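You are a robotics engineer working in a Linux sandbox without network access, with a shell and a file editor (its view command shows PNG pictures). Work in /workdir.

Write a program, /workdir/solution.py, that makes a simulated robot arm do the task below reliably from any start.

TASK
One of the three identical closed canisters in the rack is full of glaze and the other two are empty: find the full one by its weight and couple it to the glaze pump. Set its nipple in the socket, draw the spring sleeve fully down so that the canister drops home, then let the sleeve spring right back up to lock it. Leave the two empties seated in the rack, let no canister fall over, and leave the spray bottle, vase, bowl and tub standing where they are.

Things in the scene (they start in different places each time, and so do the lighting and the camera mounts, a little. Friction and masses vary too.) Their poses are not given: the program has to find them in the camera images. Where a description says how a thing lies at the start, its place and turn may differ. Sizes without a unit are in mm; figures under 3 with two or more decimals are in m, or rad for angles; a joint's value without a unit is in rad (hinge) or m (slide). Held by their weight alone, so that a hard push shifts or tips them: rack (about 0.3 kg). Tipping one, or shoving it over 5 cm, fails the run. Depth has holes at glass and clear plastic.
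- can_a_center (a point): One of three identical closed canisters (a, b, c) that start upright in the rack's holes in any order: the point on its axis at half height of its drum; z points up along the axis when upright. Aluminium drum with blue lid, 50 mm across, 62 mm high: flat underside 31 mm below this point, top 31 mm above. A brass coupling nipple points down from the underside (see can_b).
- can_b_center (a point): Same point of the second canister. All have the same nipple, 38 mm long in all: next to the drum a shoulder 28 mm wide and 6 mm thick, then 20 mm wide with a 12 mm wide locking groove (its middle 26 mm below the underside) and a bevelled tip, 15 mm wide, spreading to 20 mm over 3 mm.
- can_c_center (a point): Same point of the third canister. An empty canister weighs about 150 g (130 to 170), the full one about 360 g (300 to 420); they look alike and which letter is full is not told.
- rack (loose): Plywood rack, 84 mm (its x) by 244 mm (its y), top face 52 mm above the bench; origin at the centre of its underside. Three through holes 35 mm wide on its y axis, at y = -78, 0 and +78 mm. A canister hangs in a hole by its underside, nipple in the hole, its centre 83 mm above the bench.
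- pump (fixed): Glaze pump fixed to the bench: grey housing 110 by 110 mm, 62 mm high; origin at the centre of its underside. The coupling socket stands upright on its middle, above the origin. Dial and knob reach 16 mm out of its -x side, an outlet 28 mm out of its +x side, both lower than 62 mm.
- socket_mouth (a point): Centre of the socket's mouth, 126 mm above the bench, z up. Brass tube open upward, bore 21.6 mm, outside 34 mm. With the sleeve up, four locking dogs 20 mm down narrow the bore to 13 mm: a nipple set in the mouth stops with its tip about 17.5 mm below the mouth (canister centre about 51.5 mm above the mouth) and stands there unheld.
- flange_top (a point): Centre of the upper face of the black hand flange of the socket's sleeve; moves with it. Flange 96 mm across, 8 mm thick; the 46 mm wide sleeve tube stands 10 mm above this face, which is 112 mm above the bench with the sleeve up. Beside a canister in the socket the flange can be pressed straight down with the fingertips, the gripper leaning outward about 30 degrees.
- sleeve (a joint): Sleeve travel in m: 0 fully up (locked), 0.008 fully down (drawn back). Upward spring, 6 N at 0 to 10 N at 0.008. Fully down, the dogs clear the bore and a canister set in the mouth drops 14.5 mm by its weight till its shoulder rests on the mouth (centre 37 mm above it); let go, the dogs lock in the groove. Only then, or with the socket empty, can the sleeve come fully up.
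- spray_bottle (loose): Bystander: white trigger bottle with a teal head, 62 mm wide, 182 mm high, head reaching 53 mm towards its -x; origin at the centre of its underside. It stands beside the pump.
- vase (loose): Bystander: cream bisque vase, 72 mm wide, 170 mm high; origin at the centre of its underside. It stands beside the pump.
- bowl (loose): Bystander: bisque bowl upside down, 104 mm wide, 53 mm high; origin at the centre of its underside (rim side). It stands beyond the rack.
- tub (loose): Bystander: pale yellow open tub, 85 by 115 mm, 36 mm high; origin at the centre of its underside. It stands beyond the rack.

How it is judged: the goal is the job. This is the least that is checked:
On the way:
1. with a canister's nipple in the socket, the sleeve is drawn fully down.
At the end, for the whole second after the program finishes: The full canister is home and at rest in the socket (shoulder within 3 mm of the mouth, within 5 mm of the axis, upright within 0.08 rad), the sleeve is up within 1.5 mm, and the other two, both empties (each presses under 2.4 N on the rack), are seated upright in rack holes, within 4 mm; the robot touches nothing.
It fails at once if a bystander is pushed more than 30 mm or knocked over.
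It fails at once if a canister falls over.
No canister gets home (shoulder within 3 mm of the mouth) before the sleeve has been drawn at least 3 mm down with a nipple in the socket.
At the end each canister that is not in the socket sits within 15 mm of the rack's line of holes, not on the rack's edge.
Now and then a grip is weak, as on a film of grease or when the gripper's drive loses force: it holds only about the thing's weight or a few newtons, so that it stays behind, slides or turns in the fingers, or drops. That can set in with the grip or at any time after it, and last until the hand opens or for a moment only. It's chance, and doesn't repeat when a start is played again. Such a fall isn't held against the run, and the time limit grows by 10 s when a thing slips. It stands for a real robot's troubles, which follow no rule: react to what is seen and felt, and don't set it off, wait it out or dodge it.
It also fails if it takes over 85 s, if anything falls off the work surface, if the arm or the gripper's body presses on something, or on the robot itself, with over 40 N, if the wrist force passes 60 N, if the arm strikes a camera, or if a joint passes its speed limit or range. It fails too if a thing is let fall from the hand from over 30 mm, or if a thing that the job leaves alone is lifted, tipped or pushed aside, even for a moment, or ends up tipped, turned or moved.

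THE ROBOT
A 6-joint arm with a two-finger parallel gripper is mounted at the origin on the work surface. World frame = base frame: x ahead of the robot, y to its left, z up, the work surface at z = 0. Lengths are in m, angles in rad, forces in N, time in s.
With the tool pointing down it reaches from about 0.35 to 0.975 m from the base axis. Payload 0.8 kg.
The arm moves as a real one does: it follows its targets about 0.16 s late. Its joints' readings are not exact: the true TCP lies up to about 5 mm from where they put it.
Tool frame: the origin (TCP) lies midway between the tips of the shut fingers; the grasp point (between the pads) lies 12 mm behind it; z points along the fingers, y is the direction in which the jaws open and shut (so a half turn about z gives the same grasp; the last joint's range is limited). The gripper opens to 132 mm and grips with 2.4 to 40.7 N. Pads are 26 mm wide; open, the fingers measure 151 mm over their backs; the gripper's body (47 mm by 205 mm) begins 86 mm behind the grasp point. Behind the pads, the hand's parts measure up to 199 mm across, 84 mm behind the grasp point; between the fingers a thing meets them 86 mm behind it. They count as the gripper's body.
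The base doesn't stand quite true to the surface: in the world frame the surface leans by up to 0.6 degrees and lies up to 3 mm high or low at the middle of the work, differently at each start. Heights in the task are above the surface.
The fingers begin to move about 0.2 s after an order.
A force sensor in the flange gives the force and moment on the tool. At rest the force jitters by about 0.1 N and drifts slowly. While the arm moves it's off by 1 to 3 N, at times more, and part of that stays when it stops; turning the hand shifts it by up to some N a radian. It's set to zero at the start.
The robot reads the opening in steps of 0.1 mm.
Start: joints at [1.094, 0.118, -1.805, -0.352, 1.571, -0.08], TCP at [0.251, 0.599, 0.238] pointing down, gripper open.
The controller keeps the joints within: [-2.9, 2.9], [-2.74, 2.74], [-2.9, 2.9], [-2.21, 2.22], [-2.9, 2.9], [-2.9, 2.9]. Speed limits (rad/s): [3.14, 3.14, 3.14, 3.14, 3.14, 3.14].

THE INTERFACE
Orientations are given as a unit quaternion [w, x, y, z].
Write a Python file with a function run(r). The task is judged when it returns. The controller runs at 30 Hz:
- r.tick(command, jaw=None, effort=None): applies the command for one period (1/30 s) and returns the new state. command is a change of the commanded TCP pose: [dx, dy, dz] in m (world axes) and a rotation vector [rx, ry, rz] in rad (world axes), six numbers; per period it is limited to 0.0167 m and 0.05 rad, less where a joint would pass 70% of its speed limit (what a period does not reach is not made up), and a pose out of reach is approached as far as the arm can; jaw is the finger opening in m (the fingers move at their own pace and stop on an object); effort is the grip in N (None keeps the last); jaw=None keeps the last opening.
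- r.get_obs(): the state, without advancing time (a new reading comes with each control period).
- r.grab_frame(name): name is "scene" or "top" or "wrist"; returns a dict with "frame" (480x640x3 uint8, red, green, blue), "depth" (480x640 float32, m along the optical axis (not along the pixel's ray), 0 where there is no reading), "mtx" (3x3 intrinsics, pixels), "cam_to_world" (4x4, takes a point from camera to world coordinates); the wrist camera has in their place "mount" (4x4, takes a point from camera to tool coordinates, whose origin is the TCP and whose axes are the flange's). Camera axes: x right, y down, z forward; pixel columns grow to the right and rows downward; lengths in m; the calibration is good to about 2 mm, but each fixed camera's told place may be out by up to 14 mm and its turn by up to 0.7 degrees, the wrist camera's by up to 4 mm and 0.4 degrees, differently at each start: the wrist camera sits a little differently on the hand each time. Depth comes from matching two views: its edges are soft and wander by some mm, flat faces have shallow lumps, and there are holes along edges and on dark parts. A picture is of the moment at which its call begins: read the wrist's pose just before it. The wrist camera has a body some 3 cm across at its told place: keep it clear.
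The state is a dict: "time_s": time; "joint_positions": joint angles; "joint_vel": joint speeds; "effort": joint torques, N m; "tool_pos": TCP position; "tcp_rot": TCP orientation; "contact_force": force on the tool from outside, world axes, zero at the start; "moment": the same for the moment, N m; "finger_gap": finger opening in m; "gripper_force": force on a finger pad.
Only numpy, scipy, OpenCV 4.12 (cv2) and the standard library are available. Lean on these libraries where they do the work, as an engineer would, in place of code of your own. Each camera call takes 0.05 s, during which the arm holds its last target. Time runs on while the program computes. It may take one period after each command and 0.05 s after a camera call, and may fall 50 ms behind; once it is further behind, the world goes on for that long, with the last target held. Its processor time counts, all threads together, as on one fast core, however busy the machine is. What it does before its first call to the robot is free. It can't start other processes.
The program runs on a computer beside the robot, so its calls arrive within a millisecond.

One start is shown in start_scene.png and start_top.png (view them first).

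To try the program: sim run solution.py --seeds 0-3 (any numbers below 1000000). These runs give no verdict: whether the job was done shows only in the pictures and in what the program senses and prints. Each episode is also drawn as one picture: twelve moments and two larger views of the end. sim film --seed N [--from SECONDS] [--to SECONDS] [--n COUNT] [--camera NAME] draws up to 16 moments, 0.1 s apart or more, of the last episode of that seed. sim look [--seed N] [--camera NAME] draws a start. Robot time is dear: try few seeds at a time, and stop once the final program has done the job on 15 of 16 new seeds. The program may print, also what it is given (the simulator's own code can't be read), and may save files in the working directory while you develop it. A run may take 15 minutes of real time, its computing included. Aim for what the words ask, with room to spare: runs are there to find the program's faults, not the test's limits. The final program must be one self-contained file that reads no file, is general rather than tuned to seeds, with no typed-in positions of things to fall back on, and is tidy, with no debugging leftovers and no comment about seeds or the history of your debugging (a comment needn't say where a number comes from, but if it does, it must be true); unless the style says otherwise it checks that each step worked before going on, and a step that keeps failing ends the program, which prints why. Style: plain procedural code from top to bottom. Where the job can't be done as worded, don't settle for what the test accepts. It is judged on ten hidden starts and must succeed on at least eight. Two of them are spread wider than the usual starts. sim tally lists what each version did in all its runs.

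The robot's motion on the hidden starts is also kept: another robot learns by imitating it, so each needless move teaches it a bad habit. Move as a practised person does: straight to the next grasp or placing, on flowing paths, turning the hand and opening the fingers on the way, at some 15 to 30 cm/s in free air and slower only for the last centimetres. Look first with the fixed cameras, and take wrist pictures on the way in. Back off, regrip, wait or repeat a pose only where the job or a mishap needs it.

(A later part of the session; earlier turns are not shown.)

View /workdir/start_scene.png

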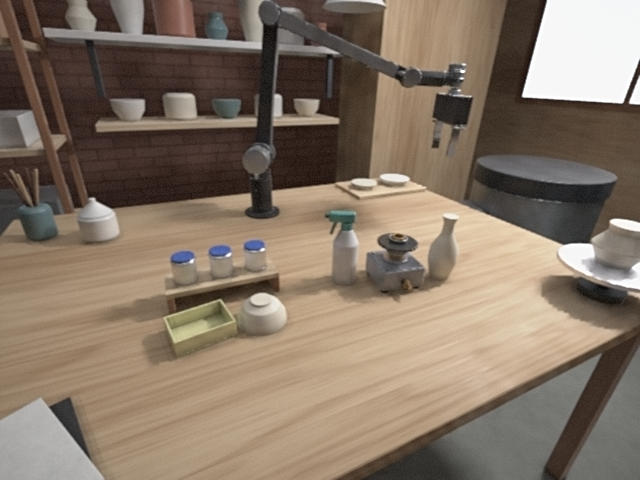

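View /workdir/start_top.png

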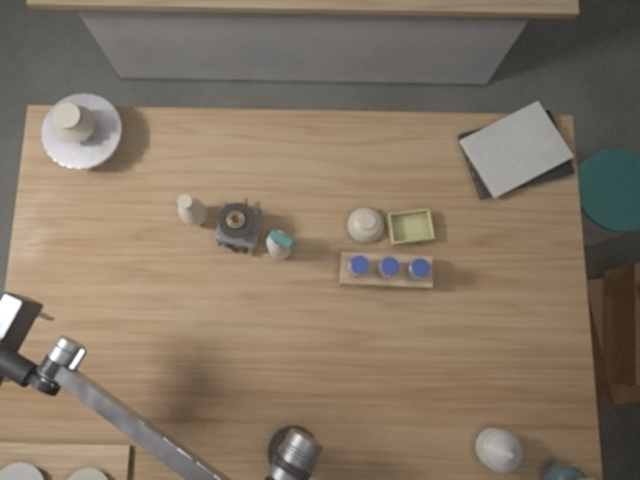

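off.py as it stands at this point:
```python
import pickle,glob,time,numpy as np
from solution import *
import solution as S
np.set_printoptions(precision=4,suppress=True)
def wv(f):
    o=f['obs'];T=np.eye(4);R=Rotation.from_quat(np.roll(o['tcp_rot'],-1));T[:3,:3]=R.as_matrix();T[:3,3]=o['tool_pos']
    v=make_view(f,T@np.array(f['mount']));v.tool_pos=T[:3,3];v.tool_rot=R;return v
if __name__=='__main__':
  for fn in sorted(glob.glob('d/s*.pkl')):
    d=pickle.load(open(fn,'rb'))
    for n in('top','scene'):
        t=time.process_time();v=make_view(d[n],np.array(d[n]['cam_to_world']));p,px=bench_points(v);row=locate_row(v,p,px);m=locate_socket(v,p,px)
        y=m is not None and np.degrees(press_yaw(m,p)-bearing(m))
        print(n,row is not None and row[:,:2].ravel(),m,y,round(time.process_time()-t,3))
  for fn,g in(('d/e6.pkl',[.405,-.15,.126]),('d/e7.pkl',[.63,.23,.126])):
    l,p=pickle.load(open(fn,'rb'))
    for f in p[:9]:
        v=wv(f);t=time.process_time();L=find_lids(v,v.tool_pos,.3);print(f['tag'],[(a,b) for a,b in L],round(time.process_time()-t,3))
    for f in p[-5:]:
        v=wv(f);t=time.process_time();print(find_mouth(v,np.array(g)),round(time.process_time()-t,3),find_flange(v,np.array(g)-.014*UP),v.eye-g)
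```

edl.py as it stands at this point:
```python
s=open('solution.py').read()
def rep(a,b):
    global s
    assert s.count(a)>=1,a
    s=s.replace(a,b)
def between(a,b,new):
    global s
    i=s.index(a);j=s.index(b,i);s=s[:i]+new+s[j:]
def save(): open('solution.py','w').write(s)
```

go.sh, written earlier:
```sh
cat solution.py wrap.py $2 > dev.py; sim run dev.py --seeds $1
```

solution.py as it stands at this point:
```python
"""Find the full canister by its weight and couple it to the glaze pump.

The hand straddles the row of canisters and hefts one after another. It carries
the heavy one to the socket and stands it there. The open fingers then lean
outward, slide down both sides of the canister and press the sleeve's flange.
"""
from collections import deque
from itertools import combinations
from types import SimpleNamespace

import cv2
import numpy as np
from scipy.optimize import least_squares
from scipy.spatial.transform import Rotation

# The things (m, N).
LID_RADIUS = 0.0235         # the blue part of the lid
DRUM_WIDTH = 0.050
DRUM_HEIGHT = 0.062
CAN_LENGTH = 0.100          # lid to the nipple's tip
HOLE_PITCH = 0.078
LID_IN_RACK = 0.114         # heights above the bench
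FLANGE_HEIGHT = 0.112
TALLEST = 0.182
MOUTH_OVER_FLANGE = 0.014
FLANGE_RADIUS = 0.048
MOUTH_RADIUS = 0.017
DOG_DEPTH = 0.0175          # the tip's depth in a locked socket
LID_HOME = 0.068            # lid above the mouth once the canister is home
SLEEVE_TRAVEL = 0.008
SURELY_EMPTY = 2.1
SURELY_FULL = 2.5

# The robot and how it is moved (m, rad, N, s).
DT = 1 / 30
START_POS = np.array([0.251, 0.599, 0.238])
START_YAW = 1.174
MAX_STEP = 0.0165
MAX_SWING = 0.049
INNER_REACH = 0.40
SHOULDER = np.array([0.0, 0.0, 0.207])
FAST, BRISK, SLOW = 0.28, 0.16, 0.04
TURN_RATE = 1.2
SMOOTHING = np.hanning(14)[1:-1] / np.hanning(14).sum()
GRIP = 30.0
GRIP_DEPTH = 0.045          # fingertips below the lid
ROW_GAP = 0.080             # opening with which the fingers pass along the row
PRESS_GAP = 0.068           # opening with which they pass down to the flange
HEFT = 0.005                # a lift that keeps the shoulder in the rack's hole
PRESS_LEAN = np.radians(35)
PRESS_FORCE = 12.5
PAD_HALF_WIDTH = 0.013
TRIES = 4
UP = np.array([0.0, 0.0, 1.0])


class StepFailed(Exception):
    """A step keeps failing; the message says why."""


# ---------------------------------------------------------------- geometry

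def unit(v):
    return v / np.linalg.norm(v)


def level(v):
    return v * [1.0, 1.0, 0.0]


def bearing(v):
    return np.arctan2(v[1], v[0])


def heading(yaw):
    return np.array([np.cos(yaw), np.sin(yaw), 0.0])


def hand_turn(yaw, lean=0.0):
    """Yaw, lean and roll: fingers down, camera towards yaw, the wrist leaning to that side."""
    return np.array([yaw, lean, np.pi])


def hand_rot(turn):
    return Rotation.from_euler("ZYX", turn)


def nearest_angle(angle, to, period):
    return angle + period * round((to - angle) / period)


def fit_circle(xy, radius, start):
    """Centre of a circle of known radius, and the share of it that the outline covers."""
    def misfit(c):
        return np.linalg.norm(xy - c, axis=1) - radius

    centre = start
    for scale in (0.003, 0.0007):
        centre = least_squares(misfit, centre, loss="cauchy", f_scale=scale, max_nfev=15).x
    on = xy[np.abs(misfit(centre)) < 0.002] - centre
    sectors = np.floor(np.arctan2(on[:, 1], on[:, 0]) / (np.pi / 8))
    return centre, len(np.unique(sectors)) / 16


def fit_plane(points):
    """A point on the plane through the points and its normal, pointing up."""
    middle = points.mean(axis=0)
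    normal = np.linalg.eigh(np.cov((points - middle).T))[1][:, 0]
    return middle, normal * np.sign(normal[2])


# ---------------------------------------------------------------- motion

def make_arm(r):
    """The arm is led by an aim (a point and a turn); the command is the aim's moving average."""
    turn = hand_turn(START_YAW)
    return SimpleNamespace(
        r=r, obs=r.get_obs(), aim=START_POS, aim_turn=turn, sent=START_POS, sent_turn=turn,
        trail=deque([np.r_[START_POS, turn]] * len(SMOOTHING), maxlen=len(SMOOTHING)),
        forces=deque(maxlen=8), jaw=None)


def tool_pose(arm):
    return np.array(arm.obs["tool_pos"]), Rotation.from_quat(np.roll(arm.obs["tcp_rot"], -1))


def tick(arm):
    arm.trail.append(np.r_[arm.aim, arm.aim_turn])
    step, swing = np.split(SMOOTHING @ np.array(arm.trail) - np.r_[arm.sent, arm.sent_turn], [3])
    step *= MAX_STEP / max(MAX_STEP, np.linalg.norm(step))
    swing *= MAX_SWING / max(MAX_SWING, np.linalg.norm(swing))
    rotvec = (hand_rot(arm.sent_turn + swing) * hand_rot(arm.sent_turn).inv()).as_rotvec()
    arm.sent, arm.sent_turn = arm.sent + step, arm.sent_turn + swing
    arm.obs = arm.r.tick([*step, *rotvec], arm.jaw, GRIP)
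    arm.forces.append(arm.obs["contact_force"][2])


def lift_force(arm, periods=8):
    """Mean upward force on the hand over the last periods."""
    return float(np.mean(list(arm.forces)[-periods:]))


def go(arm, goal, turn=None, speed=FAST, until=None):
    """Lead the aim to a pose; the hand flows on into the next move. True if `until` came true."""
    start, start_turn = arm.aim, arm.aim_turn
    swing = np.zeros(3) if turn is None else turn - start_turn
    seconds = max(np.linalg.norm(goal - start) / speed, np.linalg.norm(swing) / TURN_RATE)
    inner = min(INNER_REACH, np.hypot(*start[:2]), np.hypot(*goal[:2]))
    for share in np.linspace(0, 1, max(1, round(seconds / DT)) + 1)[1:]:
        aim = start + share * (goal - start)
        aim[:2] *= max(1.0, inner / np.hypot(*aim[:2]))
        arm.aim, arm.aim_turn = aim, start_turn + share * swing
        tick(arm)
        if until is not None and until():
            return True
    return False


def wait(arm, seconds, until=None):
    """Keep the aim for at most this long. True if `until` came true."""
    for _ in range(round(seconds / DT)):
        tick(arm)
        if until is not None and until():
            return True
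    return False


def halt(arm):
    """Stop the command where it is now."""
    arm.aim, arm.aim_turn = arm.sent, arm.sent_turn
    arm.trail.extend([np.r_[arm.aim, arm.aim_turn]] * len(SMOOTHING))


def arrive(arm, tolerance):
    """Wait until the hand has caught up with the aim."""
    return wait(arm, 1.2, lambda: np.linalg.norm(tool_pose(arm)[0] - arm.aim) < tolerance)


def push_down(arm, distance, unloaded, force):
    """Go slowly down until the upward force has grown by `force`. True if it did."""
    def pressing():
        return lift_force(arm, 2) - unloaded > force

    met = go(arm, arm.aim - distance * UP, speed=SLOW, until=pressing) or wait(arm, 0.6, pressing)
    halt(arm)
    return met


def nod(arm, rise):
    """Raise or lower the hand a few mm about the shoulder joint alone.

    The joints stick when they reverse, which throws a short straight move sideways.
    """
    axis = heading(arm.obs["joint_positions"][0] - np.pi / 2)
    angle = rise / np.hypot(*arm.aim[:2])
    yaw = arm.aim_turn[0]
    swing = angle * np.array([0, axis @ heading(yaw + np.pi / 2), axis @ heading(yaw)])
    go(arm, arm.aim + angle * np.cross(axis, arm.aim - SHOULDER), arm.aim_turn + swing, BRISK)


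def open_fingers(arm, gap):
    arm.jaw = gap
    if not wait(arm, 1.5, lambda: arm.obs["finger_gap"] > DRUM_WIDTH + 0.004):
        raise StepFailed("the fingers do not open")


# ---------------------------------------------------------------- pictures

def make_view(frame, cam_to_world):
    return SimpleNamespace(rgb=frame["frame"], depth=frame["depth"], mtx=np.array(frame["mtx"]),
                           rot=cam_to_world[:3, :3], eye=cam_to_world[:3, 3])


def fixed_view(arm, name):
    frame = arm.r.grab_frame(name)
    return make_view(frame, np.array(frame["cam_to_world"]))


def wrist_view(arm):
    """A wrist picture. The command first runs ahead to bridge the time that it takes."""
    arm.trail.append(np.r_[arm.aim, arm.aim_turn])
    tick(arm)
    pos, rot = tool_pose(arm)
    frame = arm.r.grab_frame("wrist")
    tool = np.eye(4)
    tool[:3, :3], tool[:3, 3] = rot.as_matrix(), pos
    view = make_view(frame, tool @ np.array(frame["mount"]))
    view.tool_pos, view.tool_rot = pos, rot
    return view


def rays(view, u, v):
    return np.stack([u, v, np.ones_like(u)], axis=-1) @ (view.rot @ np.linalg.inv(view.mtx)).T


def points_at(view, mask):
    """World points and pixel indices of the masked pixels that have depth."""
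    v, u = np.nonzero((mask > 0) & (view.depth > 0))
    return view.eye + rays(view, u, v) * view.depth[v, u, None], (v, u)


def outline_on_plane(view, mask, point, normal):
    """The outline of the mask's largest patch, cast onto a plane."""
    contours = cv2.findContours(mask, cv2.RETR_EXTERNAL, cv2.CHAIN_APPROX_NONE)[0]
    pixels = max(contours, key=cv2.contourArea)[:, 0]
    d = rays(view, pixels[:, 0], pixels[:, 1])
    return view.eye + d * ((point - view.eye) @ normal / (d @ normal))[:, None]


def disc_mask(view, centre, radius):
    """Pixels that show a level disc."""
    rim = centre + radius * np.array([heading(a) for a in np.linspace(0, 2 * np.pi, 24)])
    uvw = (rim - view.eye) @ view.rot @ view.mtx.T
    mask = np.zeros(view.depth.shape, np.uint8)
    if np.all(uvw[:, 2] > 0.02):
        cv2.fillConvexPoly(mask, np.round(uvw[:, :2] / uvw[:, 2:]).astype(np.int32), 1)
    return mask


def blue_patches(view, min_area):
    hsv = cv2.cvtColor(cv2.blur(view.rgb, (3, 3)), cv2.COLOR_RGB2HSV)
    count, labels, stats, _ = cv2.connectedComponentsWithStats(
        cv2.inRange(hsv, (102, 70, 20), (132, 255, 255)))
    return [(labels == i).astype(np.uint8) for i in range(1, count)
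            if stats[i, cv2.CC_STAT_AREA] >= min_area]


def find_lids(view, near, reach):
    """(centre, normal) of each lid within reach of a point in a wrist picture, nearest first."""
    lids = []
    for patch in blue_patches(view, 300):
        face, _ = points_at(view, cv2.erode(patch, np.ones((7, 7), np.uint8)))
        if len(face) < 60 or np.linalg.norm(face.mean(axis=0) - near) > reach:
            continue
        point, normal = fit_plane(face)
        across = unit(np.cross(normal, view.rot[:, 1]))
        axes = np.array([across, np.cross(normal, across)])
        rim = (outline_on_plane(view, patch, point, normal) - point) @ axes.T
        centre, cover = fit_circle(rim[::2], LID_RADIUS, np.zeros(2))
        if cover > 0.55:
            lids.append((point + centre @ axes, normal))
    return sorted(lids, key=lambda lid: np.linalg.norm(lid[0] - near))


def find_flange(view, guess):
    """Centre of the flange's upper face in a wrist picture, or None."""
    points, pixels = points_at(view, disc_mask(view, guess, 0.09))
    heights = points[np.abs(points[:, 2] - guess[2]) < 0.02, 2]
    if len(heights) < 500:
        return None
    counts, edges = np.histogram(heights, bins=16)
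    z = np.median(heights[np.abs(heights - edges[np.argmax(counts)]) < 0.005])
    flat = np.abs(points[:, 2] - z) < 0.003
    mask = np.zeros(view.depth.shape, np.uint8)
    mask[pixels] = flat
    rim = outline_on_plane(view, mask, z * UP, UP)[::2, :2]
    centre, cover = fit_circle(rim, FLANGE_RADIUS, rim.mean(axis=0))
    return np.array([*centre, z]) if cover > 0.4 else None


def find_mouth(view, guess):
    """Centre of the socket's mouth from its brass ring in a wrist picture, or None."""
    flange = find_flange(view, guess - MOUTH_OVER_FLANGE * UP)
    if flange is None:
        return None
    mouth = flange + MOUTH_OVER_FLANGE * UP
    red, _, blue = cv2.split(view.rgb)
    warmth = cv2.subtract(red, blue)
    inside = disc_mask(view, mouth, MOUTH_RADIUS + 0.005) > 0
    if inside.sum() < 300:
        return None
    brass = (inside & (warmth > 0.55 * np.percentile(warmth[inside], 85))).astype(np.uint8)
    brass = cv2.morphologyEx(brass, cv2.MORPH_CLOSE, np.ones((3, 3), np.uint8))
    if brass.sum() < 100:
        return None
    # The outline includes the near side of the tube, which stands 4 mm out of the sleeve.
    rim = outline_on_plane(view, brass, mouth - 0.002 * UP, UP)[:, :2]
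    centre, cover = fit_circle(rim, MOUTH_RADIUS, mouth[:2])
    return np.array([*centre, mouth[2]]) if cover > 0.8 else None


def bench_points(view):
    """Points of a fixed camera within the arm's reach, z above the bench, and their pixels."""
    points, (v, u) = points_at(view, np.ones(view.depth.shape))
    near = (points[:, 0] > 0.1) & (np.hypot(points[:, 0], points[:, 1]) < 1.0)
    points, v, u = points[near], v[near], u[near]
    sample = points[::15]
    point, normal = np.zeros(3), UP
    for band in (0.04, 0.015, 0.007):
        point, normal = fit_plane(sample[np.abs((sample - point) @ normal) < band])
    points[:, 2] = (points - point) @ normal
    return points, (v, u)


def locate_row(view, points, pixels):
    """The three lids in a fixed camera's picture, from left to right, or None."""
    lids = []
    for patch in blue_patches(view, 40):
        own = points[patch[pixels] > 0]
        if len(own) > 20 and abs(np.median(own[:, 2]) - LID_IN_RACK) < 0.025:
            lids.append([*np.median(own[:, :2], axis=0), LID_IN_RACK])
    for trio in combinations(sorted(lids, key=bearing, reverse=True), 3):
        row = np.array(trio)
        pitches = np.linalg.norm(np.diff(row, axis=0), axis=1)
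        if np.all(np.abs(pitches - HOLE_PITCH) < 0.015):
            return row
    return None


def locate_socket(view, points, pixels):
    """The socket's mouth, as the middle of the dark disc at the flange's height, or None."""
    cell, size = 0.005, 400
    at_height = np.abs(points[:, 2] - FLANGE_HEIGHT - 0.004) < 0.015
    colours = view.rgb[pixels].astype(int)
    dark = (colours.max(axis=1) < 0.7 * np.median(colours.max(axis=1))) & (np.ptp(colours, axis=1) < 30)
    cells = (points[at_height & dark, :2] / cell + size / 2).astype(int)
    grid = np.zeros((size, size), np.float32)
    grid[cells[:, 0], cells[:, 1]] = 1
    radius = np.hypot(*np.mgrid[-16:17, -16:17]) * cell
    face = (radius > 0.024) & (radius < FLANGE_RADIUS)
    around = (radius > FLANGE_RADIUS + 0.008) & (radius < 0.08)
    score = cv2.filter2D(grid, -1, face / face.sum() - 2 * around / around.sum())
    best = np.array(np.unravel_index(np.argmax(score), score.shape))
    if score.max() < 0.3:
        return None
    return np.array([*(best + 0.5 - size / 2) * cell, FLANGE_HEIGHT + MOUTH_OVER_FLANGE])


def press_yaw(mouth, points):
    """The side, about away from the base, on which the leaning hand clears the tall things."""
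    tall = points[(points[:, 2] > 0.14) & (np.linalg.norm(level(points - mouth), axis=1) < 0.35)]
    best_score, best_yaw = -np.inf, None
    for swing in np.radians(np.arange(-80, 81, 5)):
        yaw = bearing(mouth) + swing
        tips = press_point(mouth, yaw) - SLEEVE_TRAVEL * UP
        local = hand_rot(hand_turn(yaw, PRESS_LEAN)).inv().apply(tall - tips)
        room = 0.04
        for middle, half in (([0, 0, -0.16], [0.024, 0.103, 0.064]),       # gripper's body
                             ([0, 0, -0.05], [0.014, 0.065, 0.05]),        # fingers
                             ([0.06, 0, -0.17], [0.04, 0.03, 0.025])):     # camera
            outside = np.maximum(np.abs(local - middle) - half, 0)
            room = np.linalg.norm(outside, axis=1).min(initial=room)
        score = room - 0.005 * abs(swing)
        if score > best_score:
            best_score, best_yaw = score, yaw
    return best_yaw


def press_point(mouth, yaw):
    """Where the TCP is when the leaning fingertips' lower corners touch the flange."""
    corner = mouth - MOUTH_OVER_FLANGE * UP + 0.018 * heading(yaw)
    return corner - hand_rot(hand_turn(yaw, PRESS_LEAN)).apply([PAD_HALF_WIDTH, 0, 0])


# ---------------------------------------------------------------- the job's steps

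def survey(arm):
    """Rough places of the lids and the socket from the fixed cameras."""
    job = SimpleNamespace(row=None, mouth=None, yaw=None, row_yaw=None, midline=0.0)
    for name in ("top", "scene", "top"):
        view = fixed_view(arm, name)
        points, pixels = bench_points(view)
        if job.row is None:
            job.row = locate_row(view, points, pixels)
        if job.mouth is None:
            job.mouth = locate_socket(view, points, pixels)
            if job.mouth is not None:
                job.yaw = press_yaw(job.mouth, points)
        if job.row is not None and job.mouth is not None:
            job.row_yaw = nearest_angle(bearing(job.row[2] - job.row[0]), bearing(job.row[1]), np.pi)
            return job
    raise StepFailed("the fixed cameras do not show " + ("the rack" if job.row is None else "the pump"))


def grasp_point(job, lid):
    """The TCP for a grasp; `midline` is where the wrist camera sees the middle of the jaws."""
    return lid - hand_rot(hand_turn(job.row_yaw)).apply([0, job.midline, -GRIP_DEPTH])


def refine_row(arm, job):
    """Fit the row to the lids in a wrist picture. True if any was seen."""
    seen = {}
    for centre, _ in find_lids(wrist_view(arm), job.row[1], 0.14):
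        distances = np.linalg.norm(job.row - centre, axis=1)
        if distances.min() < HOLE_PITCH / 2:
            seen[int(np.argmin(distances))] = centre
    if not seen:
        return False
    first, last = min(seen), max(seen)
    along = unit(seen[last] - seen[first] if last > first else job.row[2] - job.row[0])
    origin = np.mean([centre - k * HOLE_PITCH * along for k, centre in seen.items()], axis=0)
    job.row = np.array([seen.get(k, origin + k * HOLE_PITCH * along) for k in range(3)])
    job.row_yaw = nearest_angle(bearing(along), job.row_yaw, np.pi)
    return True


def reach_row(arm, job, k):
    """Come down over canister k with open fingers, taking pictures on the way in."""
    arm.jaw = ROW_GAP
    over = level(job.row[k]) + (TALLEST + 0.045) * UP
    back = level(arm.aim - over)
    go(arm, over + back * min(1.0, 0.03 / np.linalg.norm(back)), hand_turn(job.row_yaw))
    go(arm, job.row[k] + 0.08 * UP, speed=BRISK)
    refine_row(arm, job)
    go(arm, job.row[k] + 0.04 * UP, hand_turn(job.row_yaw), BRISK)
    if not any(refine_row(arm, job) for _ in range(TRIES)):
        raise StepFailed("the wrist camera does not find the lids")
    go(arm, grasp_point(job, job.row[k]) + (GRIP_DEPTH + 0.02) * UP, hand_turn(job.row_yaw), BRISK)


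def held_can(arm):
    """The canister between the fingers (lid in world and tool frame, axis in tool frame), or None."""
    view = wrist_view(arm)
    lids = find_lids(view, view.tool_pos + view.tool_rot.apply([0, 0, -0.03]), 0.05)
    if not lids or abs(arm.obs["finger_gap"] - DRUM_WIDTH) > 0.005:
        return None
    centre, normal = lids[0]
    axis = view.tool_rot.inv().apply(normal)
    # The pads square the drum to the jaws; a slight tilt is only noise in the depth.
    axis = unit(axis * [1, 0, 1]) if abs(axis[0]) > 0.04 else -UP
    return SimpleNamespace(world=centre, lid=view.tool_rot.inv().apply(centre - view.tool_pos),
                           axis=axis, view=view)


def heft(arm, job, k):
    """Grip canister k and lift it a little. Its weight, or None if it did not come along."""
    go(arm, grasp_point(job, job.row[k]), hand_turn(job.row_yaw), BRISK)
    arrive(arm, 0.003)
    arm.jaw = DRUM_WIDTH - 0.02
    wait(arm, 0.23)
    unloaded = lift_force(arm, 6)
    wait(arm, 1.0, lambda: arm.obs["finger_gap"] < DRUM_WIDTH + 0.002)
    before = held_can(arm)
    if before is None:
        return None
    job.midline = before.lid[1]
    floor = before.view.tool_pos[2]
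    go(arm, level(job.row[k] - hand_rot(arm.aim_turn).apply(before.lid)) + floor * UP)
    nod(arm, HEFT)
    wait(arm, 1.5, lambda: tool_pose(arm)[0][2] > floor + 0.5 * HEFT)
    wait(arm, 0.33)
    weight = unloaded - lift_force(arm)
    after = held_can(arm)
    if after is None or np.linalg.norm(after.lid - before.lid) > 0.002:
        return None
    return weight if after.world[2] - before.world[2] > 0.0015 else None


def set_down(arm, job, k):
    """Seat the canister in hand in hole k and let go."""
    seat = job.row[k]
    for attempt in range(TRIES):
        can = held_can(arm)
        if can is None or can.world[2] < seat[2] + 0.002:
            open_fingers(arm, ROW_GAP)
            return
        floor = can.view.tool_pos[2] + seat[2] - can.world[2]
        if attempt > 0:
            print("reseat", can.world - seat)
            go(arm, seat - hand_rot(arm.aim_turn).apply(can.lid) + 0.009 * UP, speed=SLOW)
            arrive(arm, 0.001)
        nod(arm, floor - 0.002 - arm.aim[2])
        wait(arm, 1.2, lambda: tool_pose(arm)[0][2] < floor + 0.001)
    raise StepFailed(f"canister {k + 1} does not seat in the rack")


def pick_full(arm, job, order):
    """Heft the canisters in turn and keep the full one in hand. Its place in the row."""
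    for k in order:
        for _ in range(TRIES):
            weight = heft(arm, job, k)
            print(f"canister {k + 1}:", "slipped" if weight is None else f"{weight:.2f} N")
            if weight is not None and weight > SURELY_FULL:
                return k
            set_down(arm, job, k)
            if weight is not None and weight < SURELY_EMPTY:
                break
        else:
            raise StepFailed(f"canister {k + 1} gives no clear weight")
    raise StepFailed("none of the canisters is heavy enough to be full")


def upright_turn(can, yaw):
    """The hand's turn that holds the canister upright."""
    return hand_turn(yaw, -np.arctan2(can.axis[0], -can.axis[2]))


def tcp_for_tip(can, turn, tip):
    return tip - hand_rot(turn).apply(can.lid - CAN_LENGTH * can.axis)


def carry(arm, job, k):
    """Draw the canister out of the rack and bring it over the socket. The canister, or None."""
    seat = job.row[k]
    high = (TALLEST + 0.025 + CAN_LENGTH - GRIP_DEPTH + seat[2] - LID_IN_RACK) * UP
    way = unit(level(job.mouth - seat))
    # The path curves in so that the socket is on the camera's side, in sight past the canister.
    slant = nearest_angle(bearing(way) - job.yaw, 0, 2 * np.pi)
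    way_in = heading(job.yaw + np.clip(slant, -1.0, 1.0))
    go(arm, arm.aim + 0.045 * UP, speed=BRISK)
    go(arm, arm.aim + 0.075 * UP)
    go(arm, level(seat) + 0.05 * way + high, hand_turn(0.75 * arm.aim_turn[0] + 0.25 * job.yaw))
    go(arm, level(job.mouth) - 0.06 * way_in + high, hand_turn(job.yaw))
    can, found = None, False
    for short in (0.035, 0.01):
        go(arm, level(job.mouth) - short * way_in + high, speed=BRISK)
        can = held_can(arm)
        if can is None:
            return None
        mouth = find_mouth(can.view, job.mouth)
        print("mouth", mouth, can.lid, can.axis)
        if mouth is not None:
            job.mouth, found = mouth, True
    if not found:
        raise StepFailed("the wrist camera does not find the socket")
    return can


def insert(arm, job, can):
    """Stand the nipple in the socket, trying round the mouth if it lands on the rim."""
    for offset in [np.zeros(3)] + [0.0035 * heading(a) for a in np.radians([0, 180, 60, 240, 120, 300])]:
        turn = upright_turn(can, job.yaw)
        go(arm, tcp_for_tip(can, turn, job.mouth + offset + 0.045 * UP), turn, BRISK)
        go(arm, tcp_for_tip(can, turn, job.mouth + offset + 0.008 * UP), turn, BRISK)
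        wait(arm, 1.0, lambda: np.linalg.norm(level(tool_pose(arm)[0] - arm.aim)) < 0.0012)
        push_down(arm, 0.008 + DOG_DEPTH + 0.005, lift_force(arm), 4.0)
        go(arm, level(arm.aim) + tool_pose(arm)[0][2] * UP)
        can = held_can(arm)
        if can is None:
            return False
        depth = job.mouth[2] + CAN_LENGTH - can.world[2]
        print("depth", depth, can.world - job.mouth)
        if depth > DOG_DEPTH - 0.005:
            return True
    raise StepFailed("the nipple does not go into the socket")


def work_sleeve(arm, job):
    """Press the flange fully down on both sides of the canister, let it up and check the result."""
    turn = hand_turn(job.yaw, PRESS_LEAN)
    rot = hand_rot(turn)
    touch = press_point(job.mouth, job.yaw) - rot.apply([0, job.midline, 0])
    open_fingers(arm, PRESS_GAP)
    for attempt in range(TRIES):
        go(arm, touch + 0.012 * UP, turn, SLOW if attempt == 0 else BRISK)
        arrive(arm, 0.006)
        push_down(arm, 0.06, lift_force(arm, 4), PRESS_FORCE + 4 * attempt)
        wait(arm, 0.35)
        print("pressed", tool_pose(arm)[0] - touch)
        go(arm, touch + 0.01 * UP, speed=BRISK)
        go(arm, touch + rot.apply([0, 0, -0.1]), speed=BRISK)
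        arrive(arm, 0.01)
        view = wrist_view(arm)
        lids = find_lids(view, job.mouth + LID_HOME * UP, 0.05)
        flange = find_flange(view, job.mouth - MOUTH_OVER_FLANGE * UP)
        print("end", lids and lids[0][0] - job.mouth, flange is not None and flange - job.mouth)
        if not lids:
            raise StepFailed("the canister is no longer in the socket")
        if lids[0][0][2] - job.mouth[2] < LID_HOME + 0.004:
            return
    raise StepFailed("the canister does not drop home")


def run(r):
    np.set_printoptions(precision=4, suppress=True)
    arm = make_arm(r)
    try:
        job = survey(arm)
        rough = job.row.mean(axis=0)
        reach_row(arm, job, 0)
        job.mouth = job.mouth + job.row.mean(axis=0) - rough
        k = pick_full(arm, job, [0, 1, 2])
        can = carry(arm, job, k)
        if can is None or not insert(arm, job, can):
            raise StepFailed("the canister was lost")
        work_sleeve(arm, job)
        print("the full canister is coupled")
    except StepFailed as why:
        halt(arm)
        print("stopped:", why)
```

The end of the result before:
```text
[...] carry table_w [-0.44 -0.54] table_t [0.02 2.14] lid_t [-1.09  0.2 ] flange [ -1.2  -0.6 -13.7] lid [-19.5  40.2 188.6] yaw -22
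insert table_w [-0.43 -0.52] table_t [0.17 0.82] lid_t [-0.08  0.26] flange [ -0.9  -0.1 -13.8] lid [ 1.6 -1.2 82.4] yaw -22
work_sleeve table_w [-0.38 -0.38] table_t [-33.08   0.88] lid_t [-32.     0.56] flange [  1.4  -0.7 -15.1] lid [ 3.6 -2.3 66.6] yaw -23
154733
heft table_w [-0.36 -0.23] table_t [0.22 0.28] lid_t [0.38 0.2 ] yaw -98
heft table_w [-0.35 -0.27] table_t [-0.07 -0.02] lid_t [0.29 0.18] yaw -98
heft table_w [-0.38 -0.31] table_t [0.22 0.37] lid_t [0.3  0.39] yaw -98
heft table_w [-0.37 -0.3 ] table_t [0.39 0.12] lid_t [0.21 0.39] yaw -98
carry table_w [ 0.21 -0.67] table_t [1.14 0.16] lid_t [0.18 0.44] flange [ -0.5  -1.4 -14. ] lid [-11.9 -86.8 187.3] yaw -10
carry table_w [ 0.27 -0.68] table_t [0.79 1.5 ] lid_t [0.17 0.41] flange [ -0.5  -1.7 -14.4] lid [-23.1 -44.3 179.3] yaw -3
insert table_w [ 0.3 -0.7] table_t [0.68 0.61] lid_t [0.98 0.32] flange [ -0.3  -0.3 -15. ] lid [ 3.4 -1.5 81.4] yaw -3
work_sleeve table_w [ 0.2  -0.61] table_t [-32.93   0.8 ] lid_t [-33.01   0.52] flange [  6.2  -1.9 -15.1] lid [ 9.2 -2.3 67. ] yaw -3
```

```bash
cd /workdir; cat > an2.py <<'E'
from off import *
import sys
for n in sys.argv[1:]:
    l,p=pickle.load(open('d/r%s.pkl'%n,'rb'))
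    v=make_view(p[0],np.array(p[0]['cam_to_world']));P,px=bench_points(v);g=locate_socket(v,P,px)
    c=[f for f in p if f['tag']=='carry'];v=wv(c[-1]);m=find_mouth(v,g);fl=find_flange(v,m-.014*UP)
    v=wv([f for f in p if f['tag']=='insert'][-1]);L=find_lids(v,v.tool_pos,.07)[0];tip=L[0]-.094*L[1];Ri=v.tool_rot.inv()
    rad=unit(level(m));f2=find_flange(v,m-.014*UP)
    print(n,'tip-mouth tool',(Ri.apply(tip-m)[:2]*1e3).round(1),'tip-flange',(Ri.apply(level(tip-fl))[:2]*1e3).round(1),'near',f2 is not None and (Ri.apply(level(tip-f2))[:2]*1e3).round(1),'radial in tool',Ri.apply(rad)[:2].round(2))
E
python3 an2.py 152620 154095 154123 153897 154152 154568 154733
cat > an3.py <<'E'
import pickle,sys,numpy as np,cv2
im=np.full((1200,1800,3),255,'u1');k=0
for n in sys.argv[1:]:
    l,p=pickle.load(open('d/r%s.pkl'%n,'rb'))
    g=np.array([x['finger_gap'] for x in l]);F=np.array([x['contact_force'][2] for x in l]);z=np.array([x['tool_pos'][2] for x in l]);v=np.array([np.abs(x['joint_vel']).max() for x in l])
    for i in np.nonzero((g[1:]<.052)&(g[:-1]>=.052))[0]:
        ox,oy=(k%4)*450,(k//4)*300+60;k+=1;s=slice(i-25,i+75);x=ox+np.arange(len(F[s]))*4.4
        for y in range(-1,6): cv2.line(im,(ox,oy+y*45),(ox+440,oy+y*45),(220,)*3)
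        for Y,c in((-F[s]*45,(200,0,0)),(-(z[s]-z[i])*4500+180,(0,0,200)),(225-np.minimum(v[s],.3)*450,(0,150,0))): cv2.polylines(im,[np.c_[x,oy+Y].astype('i4')],False,c,1,cv2.LINE_AA)
        cv2.line(im,(ox+110,oy-45),(ox+110,oy+225),(0,0,0))
cv2.imwrite('a.png',im)
E
python3 an3.py 154095 154123 153897 154152 154568 154733
```

View /workdir/a.png

```text
152620 tip-mouth tool [2.1 0.7] tip-flange [ 2.1 -2.4] near [ 2.8 -0.2] radial in tool [ 0.57 -0.82]
154095 tip-mouth tool [2.4 0.4] tip-flange [ 3.7 -0.7] near [ 2.4 -0.6] radial in tool [ 0.23 -0.97]
154123 tip-mouth tool [1.8 0.6] tip-flange [ 3.7 -0.1] near [3.1 0.5] radial in tool [0.68 0.74]
153897 tip-mouth tool [2.2 1.3] tip-flange [ 2.1 -0.2] near False radial in tool [0.95 0.33]
154152 tip-mouth tool [2.3 0.3] tip-flange [ 4.  -2.4] near [ 2.4 -1.4] radial in tool [ 0.49 -0.87]
154568 tip-mouth tool [2.8 0.1] tip-flange [ 3.5 -0.5] near [3.5 0. ] radial in tool [ 1.   -0.01]
154733 tip-mouth tool [2.5 0.5] tip-flange [ 2.9 -1.1] near [2.7 0.3] radial in tool [ 0.81 -0.59]
```

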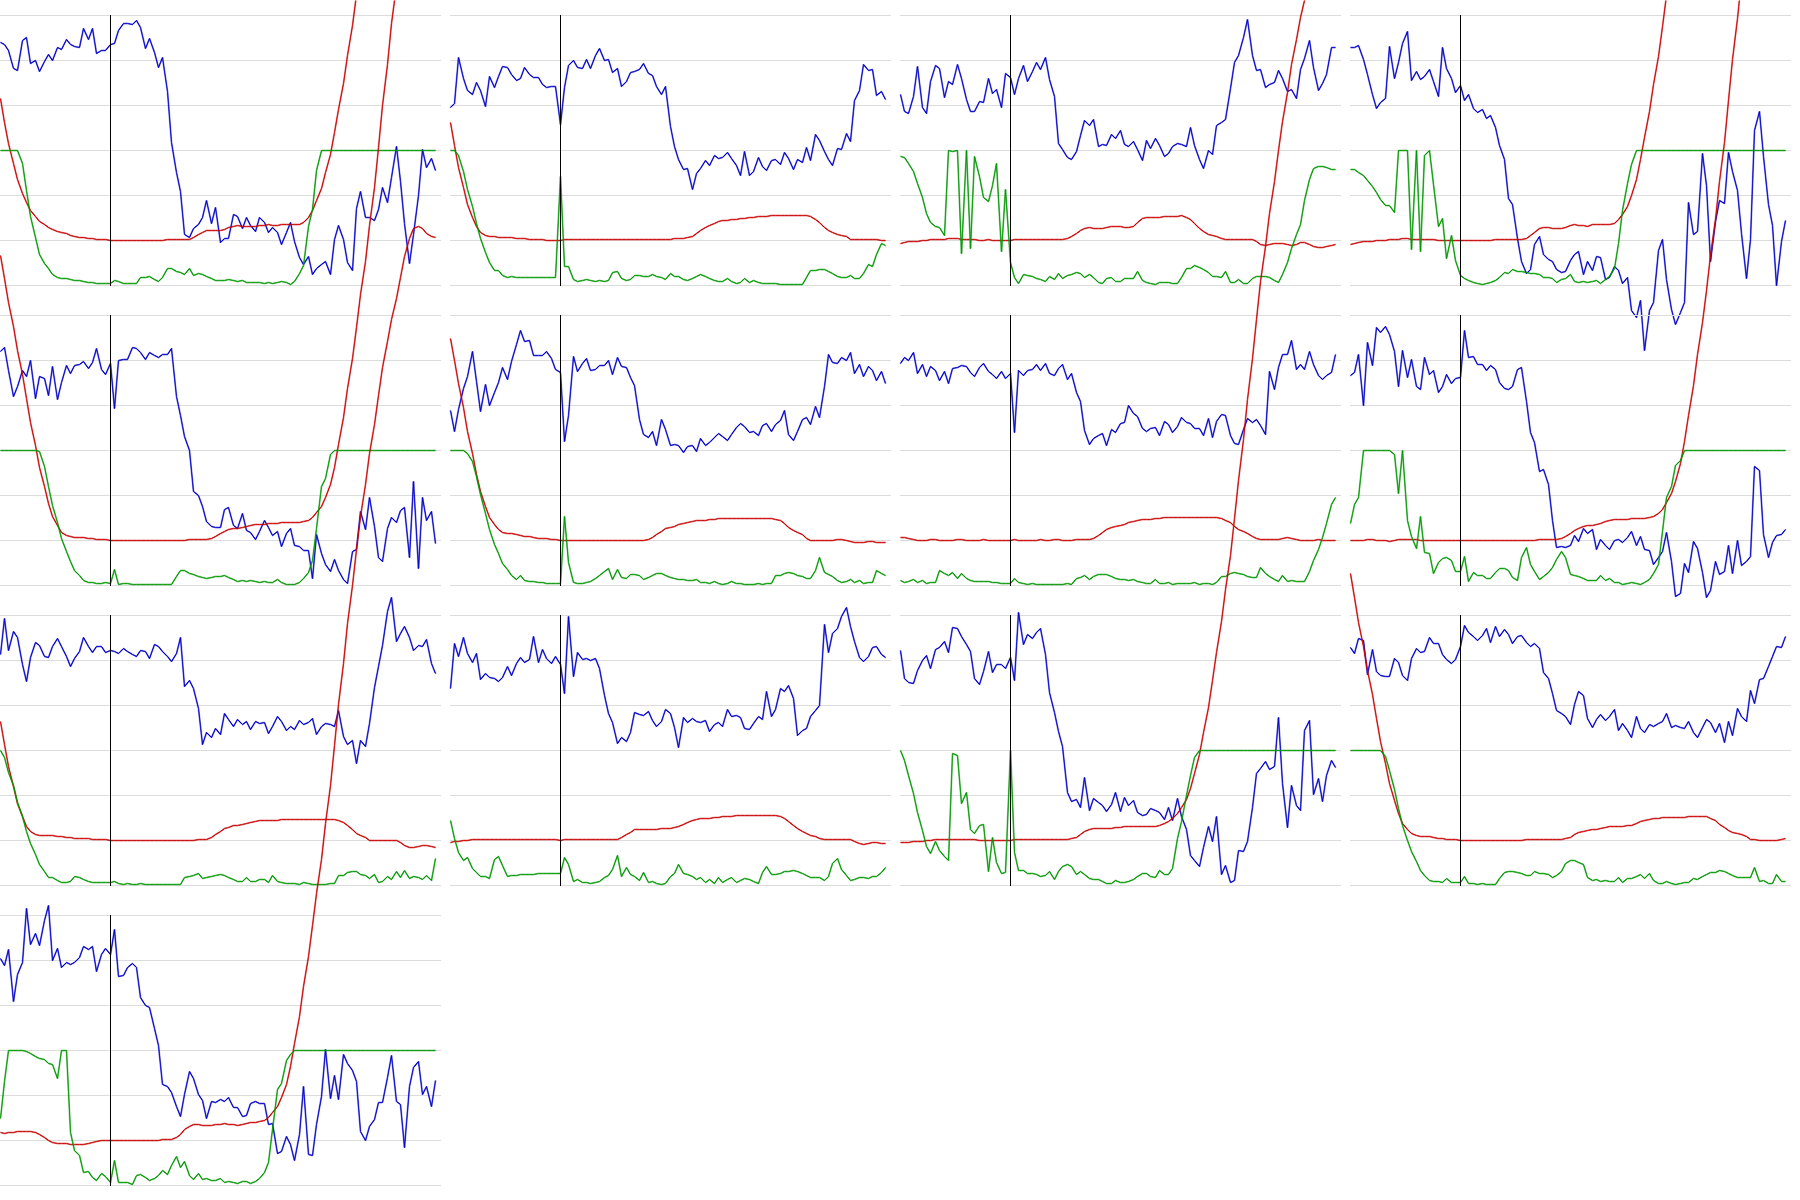

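```bash
cd /workdir; cat > an4.py <<'E'
from off import *
out=[]
for n,i in (('154095',3),('154095',6),('154152',3),('154733',3)):
    l,p=pickle.load(open('d/r%s.pkl'%n,'rb'));v=wv(p[i])
    for patch in blue_patches(v,3000):
        face,_=points_at(v,cv2.erode(patch,np.ones((7,7),np.uint8)));pt,nn=fit_plane(face)
        c=find_lids(v,pt,.02)
        if not c: continue
        c=c[0][0];rim=v.tool_rot.inv().apply(outline_on_plane(v,patch,pt,nn)-c)[:,:2];a=np.degrees(np.arctan2(rim[:,1],rim[:,0]))%360;r=np.linalg.norm(rim,axis=1)
        print(n,v.tool_rot.inv().apply(c-v.tool_pos),np.array([r[(a>=b)&(a<b+30)].mean()*1e3 for b in range(0,360,30)]).round(1))
        u=(c-v.eye)@v.rot@v.mtx.T;u=u[:2]/u[2];im=cv2.resize(cv2.getRectSubPix(np.ascontiguousarray(v.rgb[...,::-1]),(200,200),tuple(u)),(600,600),interpolation=cv2.INTER_CUBIC)
        ax=unit(np.cross(nn,[1,0,0]));ay=np.cross(nn,ax)
        for dz,R,col in((0,.0235,(0,0,255)),(.062,.025,(0,255,0))):
          for t in np.arange(0,6.28,.2):
            w=(c-dz*nn+R*(ax*np.cos(t)+ay*np.sin(t))-v.eye)@v.rot@v.mtx.T;w=(w[:2]/w[2]-u)*3+299.5;cv2.circle(im,(int(w[0]),int(w[1])),1,col,-1)
        out.append(im)
cv2.imwrite('a.png',np.vstack([np.hstack(out[:3]),np.hstack(out[3:6])]))
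E
python3 an4.py
```

View /workdir/a.png

```text
154095 [ 0.0777  0.0016 -0.0439] [23.3 23.3 23.1 23.2 23.4 23.3 23.2 23.3 23.3 23.2 23.3 23.4]
154095 [ 0.0014  0.0014 -0.0442] [23.1 22.8 23.5 23.6 23.5 23.2 20.2 20.  23.3 23.6 23.4 23.5]
154095 [ 0.0008  0.0015 -0.0442] [23.4 23.2 23.6 23.5 23.5 23.6 23.6 23.  23.4 23.7 23.5 23.6]
154152 [ 0.0786  0.0011 -0.0433] [23.1 23.  22.9 23.  23.  22.8 23.  23.1 22.7 22.8 22.9 23.2]
154152 [ 0.0027 -0.0001 -0.0434] [22.8 22.7 23.3 22.9 22.5 22.9 23.2 23.2 23.  23.2 23.  23.2]
154733 [ 0.0786  0.0012 -0.0431] [23.2 23.2 23.2 23.1 22.9 23.1 23.2 23.2 23.1 23.  23.2 23.1]
154733 [ 0.002   0.0009 -0.0437] [23.5 23.2 24.1 23.6 23.6 23.7 23.7 23.4 23.5 23.6 23.5 23.9]
```

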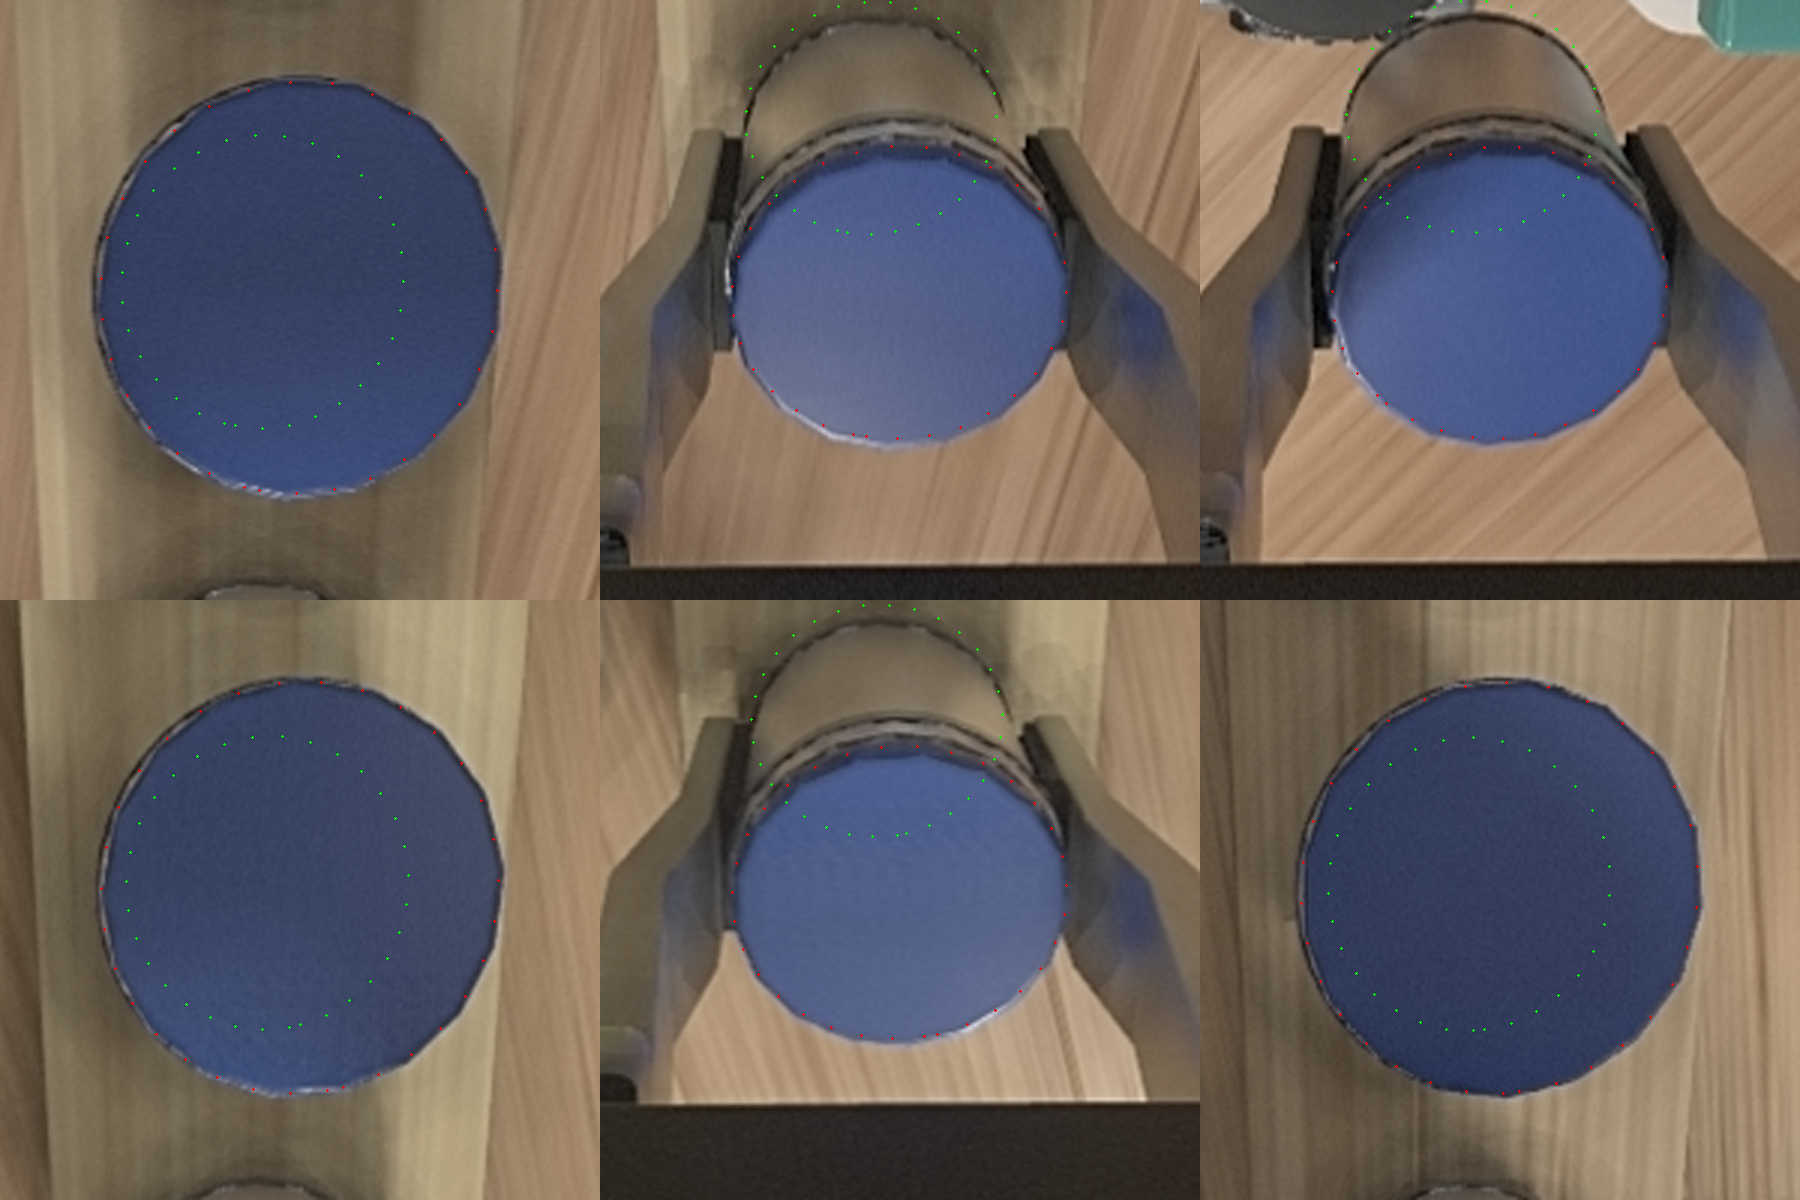

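```bash
cd /workdir; cat > ed.py <<'E'
from edl import *
rep('LID_RADIUS = 0.0235         # the blue part of the lid\n','LID_RADIUS = 0.024          # the blue part of the lid\nLID_BEVEL = 0.003           # its outline lies this far below its face\n')
rep('patch, point, normal) - point)','patch, point - LID_BEVEL * normal, normal) - point)')
rep('(102, 70, 20)','(102, 55, 20)')
rep('[0.251, 0.599, 0.238]','[0.2513, 0.5993, 0.2384]')
rep('forces=deque(maxlen=8)','forces=deque(maxlen=12)')
rep('SURELY_EMPTY = 2.1\nSURELY_FULL = 2.5','SURELY_EMPTY = 2.25\nSURELY_FULL = 2.6')
between('    axis = view.tool_rot.inv().apply(normal)','def heft','''    to_tool = view.tool_rot.inv()
    return SimpleNamespace(world=centre, lid=to_tool.apply(centre - view.tool_pos),
                           axis=to_tool.apply(normal), view=view)


''')
rep('''    wait(arm, 0.23)
    unloaded = lift_force(arm, 6)
''','''    wait(arm, 1.0, lambda: arm.obs["finger_gap"] < DRUM_WIDTH + 0.014)
    unloaded = lift_force(arm, 10)
''')
rep('''floor + 0.5 * HEFT)
    wait(arm, 0.33)
    weight = unloaded - lift_force(arm)''','''floor + 0.4 * HEFT)
    wait(arm, 0.4)
    weight = unloaded - lift_force(arm, 12)''')
save()
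E
python3 ed.py; python3 an2.py 152620 154095 154123 153897 154152 154568 154733
cat > hook.py <<'E'
def HOOK(c,j,e,tag,o,S):
    if tag=='carry':
        S['n']=S.get('n',0)+1
        if 38<S['n']<48: return c,0.06,e
    return c,j,e
_r2=run
def run(r):
    _r2(r)
    for i in range(90): r.tick([0]*6)
    print('end',r.get_obs()['time_s'])
E
sh go.sh 3 hook.py
```

```text
152620 tip-mouth tool [0.2 0.8] tip-flange [ 0.2 -2.3] near [ 0.8 -0.1] radial in tool [ 0.57 -0.82]
154095 tip-mouth tool [0.5 0.7] tip-flange [ 1.8 -0.3] near [ 0.5 -0.2] radial in tool [ 0.23 -0.97]
154123 tip-mouth tool [-0.   0.9] tip-flange [1.9 0.2] near [1.3 0.8] radial in tool [0.68 0.74]
153897 tip-mouth tool [0.3 1.5] tip-flange [ 0.2 -0. ] near False radial in tool [0.95 0.33]
154152 tip-mouth tool [0.5 0.5] tip-flange [ 2.2 -2.1] near [ 0.7 -1.1] radial in tool [ 0.49 -0.87]
154568 tip-mouth tool [0.6 0.4] tip-flange [ 1.4 -0.2] near [1.4 0.3] radial in tool [ 1.   -0.01]
154733 tip-mouth tool [0.6 0.7] tip-flange [ 1.1 -0.9] near [0.9 0.5] radial in tool [ 0.81 -0.59]
seed 3: ran (15.15 s)
  peaks (forces smoothed over 0.04 s; joint_speed as a share of its limit): {'wrist_N': 4.35, 'joint_speed': 0.4}
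  printed:
    canister 1: slipped
    canister 1: 4.19 N
    stopped: the canister was lost
    d/r157237.pkl t=10.8
    end 13.85
seed 3 drawn, picture: /workdir/pics/film_17_3.png
1 run
```

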